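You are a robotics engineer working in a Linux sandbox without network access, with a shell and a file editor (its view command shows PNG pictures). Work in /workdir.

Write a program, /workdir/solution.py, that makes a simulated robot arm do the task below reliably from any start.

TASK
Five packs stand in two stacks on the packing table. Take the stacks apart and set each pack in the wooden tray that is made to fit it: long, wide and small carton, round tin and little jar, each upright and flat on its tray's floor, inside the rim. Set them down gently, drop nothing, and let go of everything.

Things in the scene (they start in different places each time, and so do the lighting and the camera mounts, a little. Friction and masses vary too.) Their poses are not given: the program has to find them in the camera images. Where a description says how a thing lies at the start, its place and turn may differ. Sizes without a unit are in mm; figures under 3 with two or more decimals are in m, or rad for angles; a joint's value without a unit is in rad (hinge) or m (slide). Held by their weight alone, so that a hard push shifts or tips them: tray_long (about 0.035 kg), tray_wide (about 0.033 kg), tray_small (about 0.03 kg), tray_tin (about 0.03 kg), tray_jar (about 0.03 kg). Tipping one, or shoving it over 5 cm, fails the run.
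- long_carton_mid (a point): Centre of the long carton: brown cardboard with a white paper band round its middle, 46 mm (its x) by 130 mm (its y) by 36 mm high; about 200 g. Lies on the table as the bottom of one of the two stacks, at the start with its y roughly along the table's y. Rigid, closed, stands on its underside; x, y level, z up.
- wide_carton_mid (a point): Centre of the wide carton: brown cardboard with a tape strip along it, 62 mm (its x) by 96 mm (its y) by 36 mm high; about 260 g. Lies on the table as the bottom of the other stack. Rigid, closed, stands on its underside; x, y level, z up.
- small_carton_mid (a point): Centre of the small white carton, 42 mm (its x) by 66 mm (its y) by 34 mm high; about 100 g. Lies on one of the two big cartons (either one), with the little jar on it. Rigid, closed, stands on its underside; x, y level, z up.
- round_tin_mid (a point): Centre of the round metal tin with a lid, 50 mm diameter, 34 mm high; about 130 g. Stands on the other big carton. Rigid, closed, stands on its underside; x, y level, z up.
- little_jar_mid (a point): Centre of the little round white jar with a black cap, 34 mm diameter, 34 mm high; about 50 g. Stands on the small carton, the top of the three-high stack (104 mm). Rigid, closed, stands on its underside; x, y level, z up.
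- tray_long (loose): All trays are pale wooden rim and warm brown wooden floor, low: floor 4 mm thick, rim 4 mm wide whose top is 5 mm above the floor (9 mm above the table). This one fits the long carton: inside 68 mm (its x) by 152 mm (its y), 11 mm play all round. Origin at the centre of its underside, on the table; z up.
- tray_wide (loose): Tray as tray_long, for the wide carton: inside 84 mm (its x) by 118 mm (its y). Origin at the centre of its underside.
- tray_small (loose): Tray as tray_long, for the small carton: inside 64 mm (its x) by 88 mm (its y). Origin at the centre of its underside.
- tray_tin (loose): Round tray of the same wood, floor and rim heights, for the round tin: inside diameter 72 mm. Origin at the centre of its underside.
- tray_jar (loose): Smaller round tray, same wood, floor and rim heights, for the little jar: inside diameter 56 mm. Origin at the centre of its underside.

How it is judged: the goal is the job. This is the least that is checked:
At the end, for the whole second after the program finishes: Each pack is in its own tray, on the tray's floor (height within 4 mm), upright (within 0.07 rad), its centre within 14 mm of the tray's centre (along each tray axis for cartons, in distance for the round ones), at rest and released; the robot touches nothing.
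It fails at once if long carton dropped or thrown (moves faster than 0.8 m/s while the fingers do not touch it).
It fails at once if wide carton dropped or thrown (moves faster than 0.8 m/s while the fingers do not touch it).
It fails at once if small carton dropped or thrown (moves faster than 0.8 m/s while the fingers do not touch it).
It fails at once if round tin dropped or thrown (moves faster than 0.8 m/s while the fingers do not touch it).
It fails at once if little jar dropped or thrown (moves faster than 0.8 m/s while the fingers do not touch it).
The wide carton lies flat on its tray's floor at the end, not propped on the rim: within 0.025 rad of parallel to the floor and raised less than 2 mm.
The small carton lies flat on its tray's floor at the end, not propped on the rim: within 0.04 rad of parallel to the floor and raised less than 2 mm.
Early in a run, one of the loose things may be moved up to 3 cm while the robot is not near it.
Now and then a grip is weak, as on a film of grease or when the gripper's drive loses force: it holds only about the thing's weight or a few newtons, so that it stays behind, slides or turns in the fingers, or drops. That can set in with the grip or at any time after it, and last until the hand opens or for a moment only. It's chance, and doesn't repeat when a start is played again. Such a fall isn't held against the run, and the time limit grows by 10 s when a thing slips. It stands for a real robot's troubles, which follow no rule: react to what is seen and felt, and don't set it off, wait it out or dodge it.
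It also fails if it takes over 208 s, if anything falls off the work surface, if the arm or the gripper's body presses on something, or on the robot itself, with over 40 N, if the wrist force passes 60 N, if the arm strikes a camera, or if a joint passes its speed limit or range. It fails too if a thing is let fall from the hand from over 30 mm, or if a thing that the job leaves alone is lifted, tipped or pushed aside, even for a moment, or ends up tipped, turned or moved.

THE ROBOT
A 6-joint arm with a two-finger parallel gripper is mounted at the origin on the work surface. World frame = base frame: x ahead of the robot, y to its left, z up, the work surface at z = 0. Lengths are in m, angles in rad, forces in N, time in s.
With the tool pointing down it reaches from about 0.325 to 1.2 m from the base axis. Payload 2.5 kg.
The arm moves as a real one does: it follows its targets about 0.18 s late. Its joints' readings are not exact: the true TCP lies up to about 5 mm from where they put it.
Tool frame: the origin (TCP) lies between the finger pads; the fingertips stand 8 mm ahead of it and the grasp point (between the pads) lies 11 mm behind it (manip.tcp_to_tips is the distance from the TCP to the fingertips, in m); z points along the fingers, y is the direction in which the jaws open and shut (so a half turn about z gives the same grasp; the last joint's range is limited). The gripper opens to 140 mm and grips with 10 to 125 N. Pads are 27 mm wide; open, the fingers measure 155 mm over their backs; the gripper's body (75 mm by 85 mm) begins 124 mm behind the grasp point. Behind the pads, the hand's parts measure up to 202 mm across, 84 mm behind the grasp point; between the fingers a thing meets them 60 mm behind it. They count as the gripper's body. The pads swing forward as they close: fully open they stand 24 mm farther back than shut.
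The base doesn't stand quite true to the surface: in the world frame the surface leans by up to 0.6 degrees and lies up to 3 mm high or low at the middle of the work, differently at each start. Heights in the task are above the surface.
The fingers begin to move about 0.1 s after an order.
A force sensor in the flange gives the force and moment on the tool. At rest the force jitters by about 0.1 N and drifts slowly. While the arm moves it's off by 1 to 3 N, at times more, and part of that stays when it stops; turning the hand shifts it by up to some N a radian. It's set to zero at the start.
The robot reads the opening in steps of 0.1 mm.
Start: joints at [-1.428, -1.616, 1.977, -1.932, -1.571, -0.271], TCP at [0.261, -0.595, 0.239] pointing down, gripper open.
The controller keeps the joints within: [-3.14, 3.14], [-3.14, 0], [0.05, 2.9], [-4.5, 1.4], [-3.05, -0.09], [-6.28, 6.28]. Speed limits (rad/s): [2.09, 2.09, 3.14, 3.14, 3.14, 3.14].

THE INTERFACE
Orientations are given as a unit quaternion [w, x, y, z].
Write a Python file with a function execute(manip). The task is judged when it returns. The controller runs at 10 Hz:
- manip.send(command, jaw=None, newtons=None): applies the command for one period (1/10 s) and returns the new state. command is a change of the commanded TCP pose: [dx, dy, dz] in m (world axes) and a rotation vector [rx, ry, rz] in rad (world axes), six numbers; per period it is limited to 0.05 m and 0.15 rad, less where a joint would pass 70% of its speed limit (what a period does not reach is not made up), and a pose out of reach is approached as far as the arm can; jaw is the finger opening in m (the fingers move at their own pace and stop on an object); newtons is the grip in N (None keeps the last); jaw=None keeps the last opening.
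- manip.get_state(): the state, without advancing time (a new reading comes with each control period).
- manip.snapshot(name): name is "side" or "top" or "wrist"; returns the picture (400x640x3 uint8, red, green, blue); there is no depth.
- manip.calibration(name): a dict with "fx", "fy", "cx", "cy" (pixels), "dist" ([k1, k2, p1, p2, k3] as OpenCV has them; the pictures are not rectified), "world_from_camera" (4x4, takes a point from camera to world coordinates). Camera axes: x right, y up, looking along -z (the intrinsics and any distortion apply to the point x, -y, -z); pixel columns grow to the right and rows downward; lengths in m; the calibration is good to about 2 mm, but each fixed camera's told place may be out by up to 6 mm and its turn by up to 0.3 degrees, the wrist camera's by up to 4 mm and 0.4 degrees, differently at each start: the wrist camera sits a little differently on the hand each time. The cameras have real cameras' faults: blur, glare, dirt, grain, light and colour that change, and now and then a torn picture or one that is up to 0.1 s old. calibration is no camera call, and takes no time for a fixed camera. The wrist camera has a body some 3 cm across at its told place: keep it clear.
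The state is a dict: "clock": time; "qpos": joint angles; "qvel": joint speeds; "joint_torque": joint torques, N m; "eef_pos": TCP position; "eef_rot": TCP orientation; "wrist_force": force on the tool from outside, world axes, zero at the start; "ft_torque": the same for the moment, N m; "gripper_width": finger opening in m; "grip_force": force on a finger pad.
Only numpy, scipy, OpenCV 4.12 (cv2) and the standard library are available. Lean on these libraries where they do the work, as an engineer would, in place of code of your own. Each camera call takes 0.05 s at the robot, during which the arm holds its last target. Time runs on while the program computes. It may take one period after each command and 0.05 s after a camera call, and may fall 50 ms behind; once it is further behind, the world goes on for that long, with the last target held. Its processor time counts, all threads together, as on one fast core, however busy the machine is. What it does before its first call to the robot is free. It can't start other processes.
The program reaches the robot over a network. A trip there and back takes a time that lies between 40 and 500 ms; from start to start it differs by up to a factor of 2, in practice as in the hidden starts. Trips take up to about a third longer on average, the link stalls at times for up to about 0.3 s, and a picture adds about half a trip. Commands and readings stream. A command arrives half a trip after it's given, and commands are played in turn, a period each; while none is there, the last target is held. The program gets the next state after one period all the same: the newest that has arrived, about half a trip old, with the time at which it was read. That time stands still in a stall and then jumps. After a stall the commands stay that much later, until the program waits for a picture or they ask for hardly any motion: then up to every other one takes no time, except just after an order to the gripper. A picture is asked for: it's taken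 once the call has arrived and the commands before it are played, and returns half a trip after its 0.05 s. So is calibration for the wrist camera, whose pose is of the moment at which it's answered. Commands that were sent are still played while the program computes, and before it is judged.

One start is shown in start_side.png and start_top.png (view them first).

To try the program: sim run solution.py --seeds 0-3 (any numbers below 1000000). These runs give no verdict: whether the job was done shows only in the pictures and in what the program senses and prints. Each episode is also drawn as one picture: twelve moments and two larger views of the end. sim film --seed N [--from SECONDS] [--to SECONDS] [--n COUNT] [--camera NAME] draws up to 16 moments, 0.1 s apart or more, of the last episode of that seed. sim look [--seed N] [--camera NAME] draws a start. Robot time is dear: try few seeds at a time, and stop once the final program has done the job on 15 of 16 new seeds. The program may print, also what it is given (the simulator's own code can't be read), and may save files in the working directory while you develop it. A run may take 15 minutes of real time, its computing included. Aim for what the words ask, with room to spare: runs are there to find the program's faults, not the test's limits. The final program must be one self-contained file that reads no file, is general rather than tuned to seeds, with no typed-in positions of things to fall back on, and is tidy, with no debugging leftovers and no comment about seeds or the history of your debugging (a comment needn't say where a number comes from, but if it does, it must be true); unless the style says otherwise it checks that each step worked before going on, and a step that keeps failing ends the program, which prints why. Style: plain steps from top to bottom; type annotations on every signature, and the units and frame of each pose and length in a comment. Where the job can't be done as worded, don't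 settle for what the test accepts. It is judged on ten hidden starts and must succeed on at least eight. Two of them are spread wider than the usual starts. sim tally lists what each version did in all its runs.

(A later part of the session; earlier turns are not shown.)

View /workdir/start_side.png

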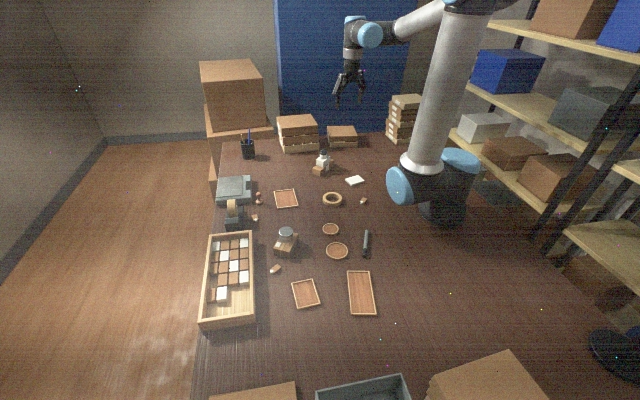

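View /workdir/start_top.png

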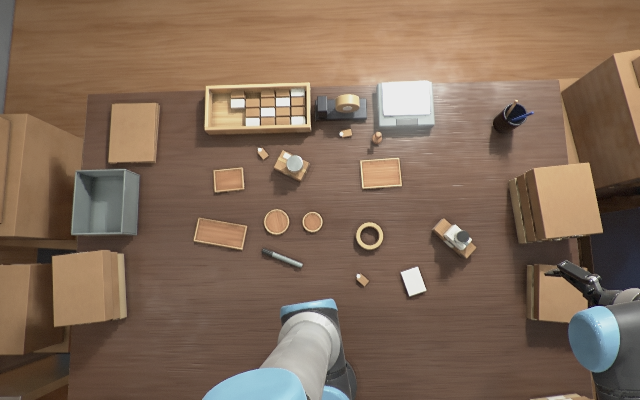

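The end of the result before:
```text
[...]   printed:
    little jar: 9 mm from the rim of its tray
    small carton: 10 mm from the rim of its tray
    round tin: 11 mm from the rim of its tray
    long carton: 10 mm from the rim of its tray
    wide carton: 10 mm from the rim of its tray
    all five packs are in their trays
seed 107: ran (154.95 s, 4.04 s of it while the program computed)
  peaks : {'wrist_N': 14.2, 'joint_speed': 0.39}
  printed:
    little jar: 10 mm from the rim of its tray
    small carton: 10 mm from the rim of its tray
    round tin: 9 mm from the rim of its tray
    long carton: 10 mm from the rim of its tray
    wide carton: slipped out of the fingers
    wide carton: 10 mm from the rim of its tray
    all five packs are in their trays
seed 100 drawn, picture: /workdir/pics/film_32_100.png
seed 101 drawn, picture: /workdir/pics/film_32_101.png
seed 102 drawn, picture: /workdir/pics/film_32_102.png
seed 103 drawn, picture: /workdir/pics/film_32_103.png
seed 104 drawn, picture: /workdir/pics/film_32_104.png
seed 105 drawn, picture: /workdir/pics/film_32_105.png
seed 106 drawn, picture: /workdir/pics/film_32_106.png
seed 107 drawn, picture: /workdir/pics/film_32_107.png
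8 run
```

```bash
cd /workdir; sim run solution.py --seeds 108-115 > f2.txt; grep -vE "(9|10|11) mm from|printed|drawn" f2.txt | sed 's/(forces smoothed.*limit)//'; python3 - <<'E'
import cv2,glob,numpy as np
T=[]
for s in range(100,116):
    im=cv2.imread(sorted(glob.glob(f'/workdir/pics/film_*_{s}.png'))[-1]); t=im[675:,600:][110:340,130:490]
    t=cv2.resize(t,None,fx=1.75,fy=1.75,interpolation=cv2.INTER_CUBIC); cv2.putText(t,str(s),(5,25),0,.8,(0,255,0),2); T.append(t)
T+= [T[0]*0]*2
cv2.imwrite('/workdir/m.png',np.vstack([np.hstack(T[i:i+3]) for i in range(0,9,3)]))
cv2.imwrite('/workdir/m2.png',np.vstack([np.hstack(T[i:i+3]) for i in range(9,18,3)]))
E
```

View /workdir/m.png

View /workdir/m2.png

```text
seed 108: ran (148.87 s, 3.93 s of it while the program computed)
  peaks : {'wrist_N': 14.56, 'joint_speed': 0.43}
    wide carton: slipped out of the fingers
    all five packs are in their trays
seed 109: ran (141.12 s, 4.13 s of it while the program computed)
  peaks : {'wrist_N': 12.02, 'joint_speed': 0.47}
    all five packs are in their trays
seed 110: ran (140.56 s, 3.82 s of it while the program computed)
  peaks : {'wrist_N': 13.79, 'joint_speed': 0.38}
    all five packs are in their trays
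seed 111: ran (132.77 s, 3.64 s of it while the program computed)
  peaks : {'wrist_N': 11.59, 'joint_speed': 0.4}
    all five packs are in their trays
seed 112: ran (144.35 s, 4.16 s of it while the program computed)
  peaks : {'wrist_N': 13.43, 'joint_speed': 0.38}
    all five packs are in their trays
seed 113: ran (141.06 s, 3.62 s of it while the program computed)
  peaks : {'wrist_N': 12.02, 'joint_speed': 0.38}
    all five packs are in their trays
seed 114: ran (120.95 s, 3.8 s of it while the program computed)
  peaks : {'wrist_N': 12.45, 'joint_speed': 0.42}
    all five packs are in their trays
seed 115: ran (133.64 s, 3.74 s of it while the program computed)
  peaks : {'wrist_N': 17.07, 'joint_speed': 0.46}
    round tin: 8 mm from the rim of its tray
    all five packs are in their trays
8 run
```

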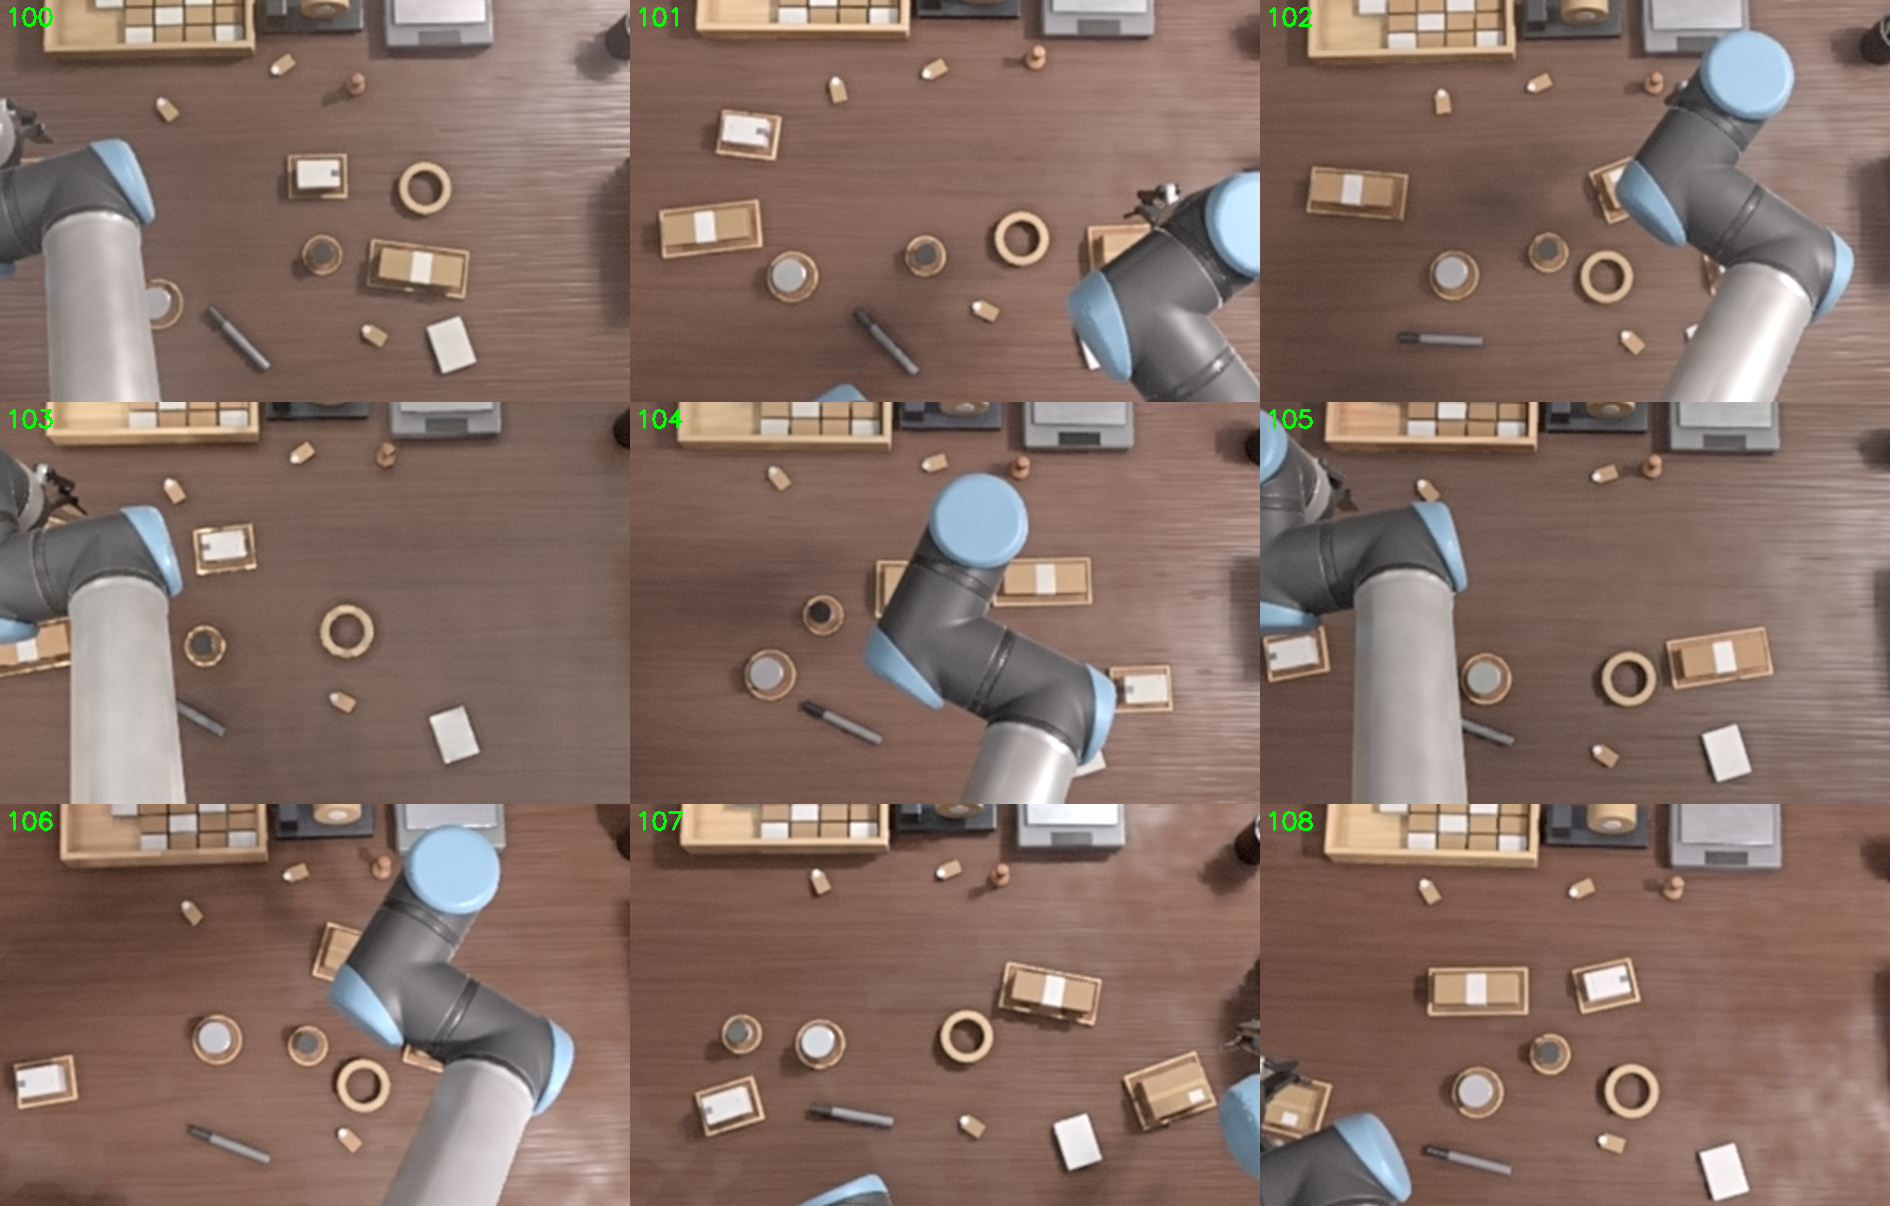

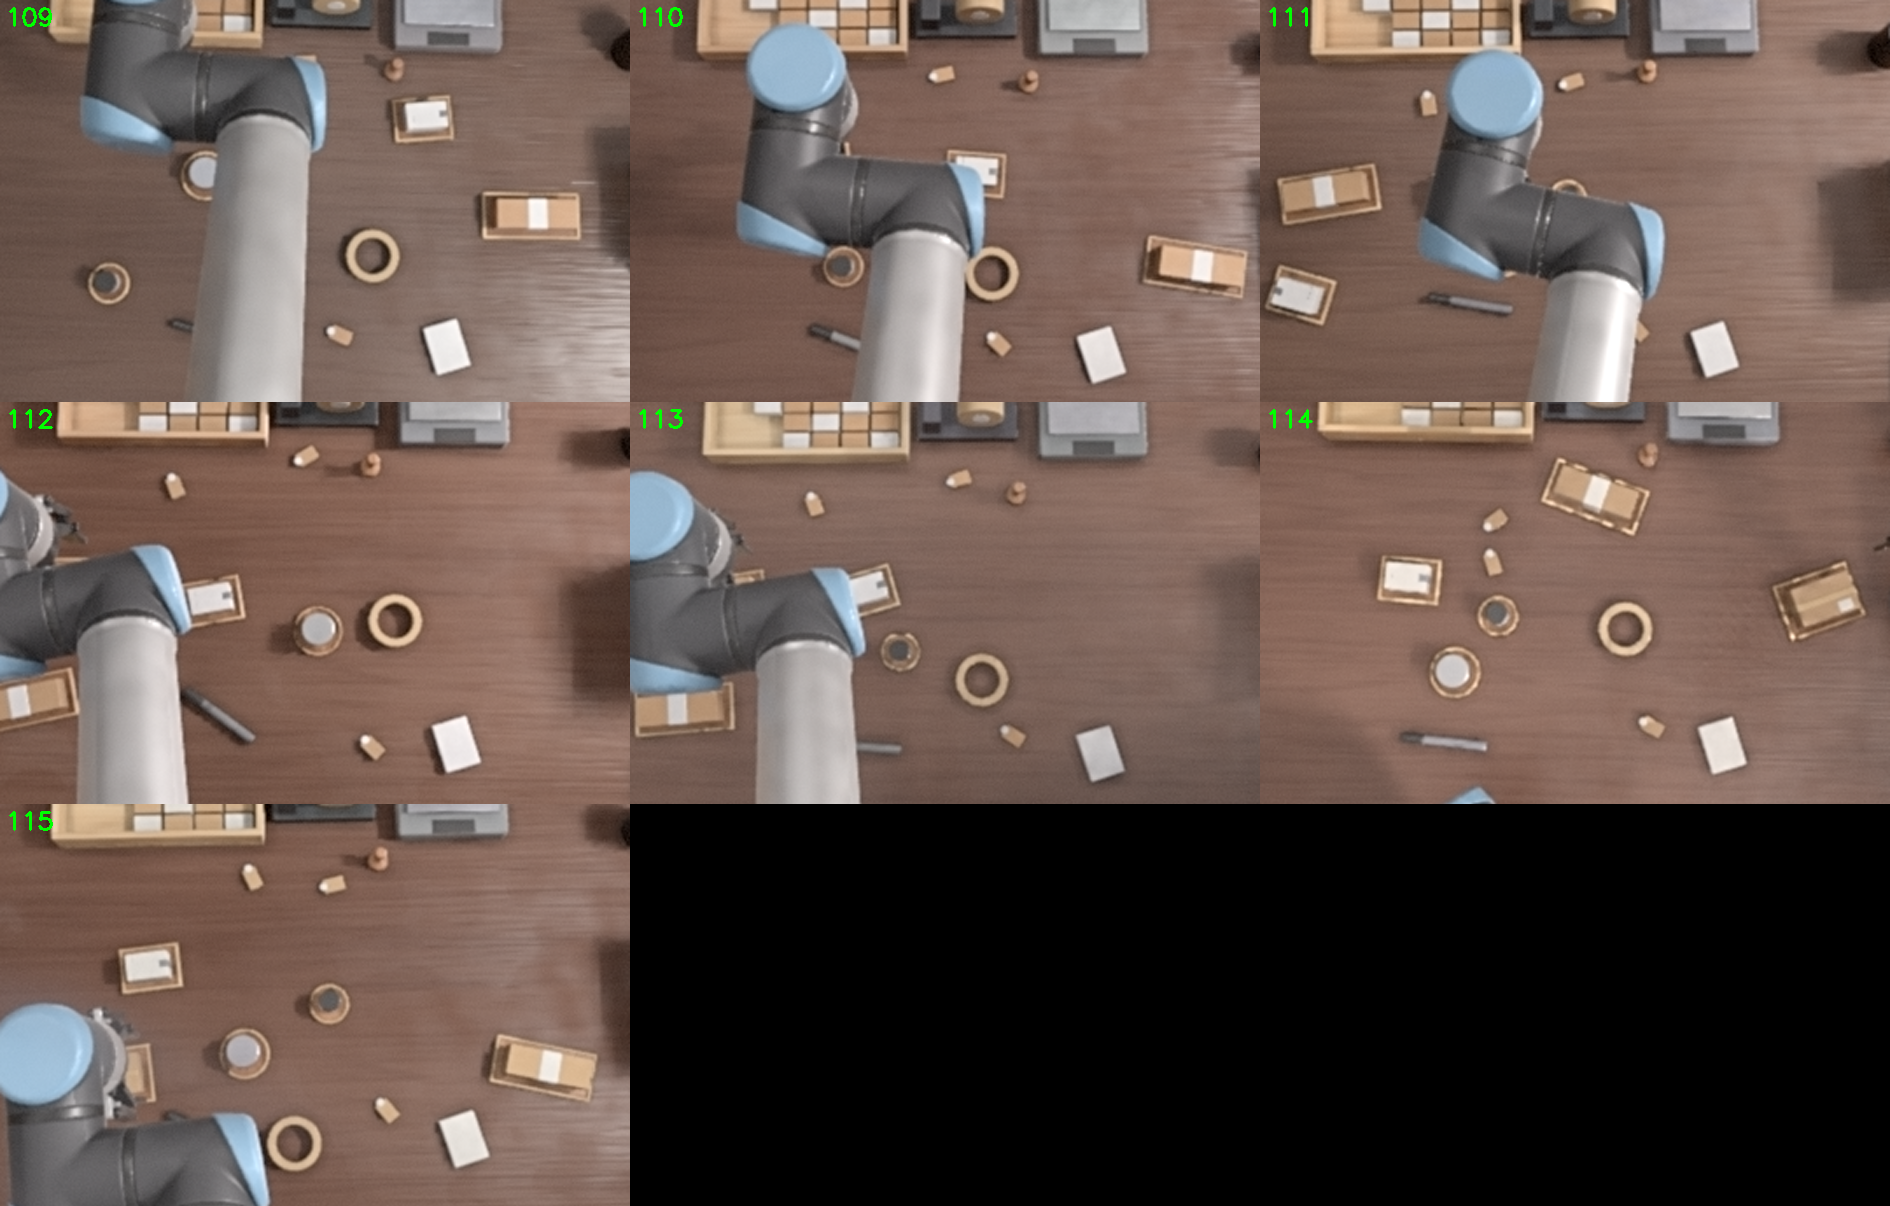

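```bash
cd /workdir; for s in 114 105 102 109; do p=$(sim look --seed $s --camera top | awk '{print $2}'); cp $p looks/top_$s.png; done; python3 - <<'E'
import cv2,glob,numpy as np
F=lambda s:cv2.imread(sorted(glob.glob(f'/workdir/pics/film_*_{s}.png'))[-1])
T=[]
for s in range(100,116):
    t=cv2.resize(F(s)[675:,:600],(480,360),interpolation=cv2.INTER_AREA); cv2.putText(t,str(s),(5,45),0,.8,(0,255,0),2); T.append(t)
cv2.imwrite('/workdir/m.png',np.vstack([np.hstack(T[i:i+4]) for i in range(0,16,4)]))
R=[]
for s in (114,105,102,109):
    a=cv2.resize(cv2.imread(f'/workdir/looks/top_{s}.png'),None,fx=1.125,fy=1.125)[:,60:660]; b=F(s)[675:,600:]
    R.append(np.hstack([cv2.resize(x[110:340,130:490],None,fx=1.9,fy=1.9,interpolation=cv2.INTER_CUBIC) for x in (a,b)]))
cv2.imwrite('/workdir/m2.png',np.vstack(R))
E
sim tally; sed -n 1,135p solution.py | grep -nE "seed|debug|TODO"; python3 - <<'E'
import ast
t=ast.parse(open('/workdir/solution.py').read())
print([f.name for f in ast.walk(t) if isinstance(f,ast.FunctionDef) and (f.returns is None or any(a.annotation is None and a.arg!='self' for a in f.args.args))])
E
grep -nE "open\(|seed|pickle" solution.py; wc -l solution.py
```

View /workdir/m.png

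View /workdir/m2.png

```text
version 1, probe0.py: 1 runs, on seeds 0; peak wrist force 0 N, highest fall 0 mm, largest shift of a thing to be left alone 0 mm
version 2, probe1.py: 3 runs, on seeds 0,9,11; peak wrist force 2 N, highest fall 0 mm, largest shift of a thing to be left alone 0 mm
version 3, dev.py: 3 runs, on seeds 0-2; peak wrist force 68 N, highest fall 0 mm, largest shift of a thing to be left alone 0 mm
version 4, dev.py: 3 runs, on seeds 3-5; peak wrist force 21 N, highest fall 0 mm, largest shift of a thing to be left alone 0 mm
version 5, dev.py: 9 runs, on seeds 3,6-13; peak wrist force 21 N, highest fall 4 mm, largest shift of a thing to be left alone 0 mm
version 6, dev.py: 2 runs, on seeds 10-11; peak wrist force 29 N, highest fall 0 mm, largest shift of a thing to be left alone 0 mm
version 7, dev.py: 3 runs, on seeds 7-8; peak wrist force 14 N, highest fall 66 mm, largest shift of a thing to be left alone 0 mm
version 8, solution.py as it stands: 16 runs, on seeds 100-115; peak wrist force 19 N, highest fall 0 mm, largest shift of a thing to be left alone 0 mm
[]
775 solution.py
```

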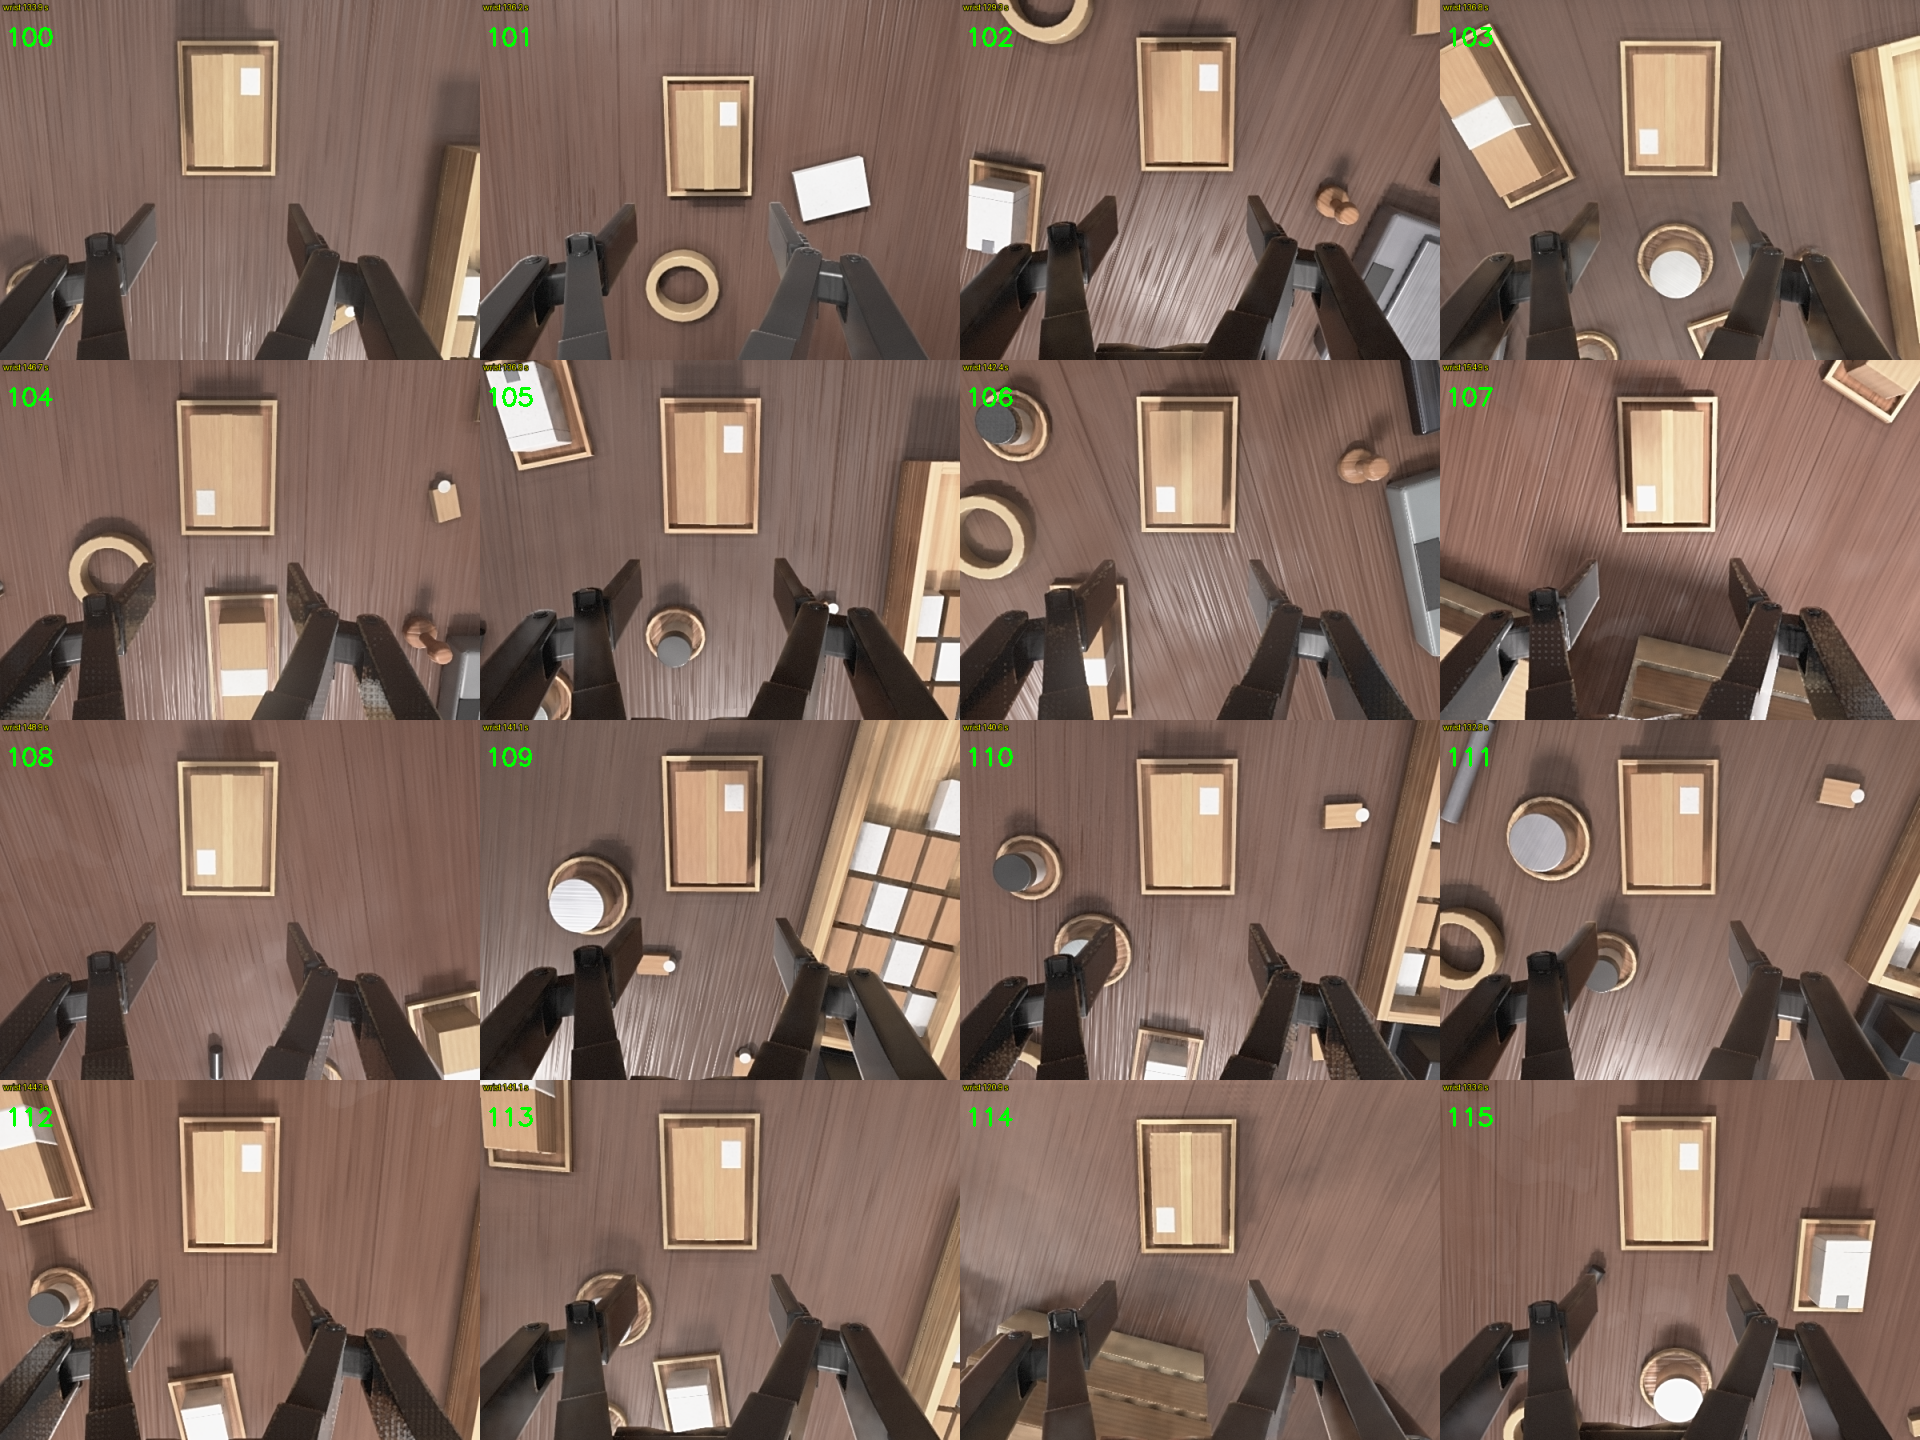

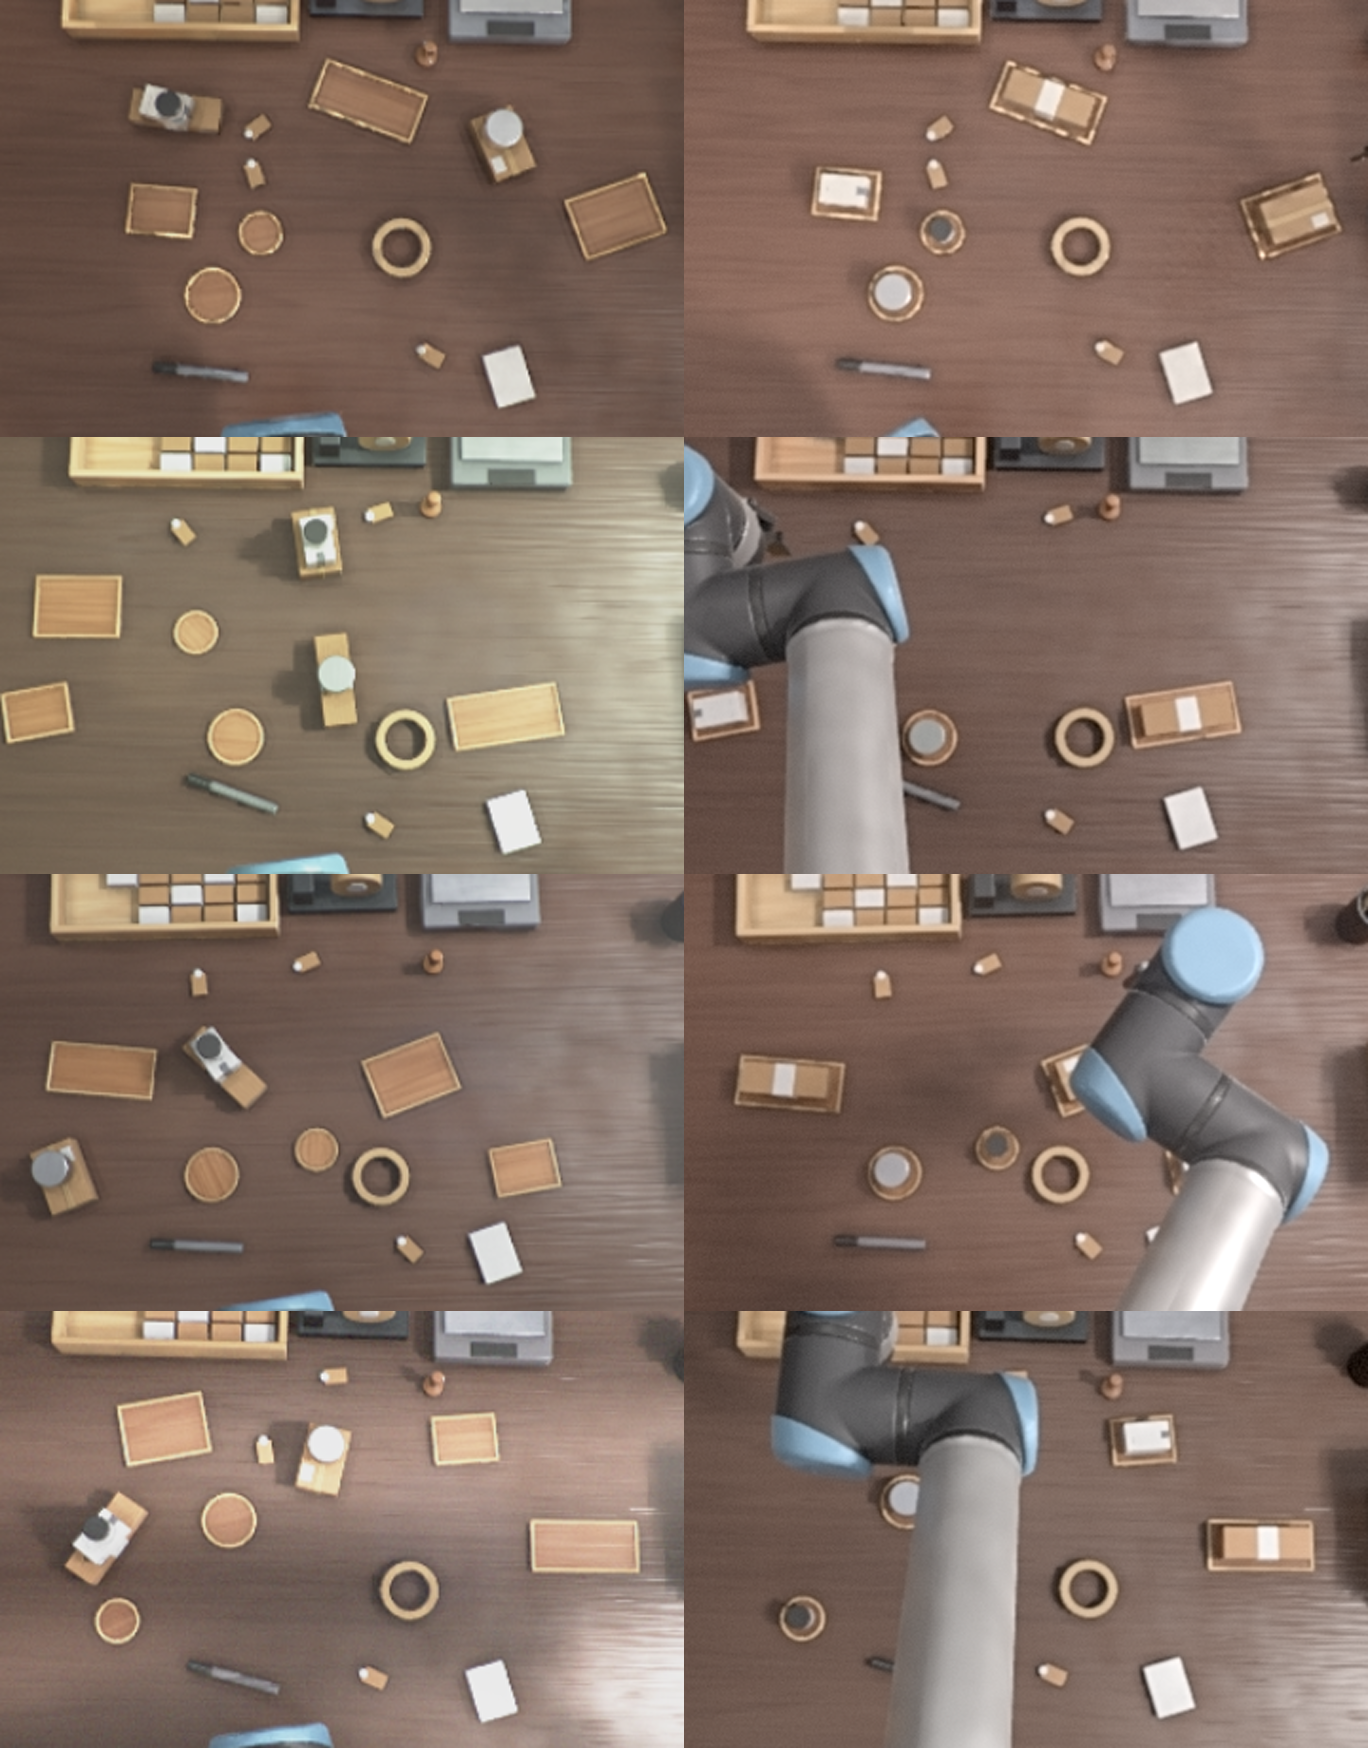

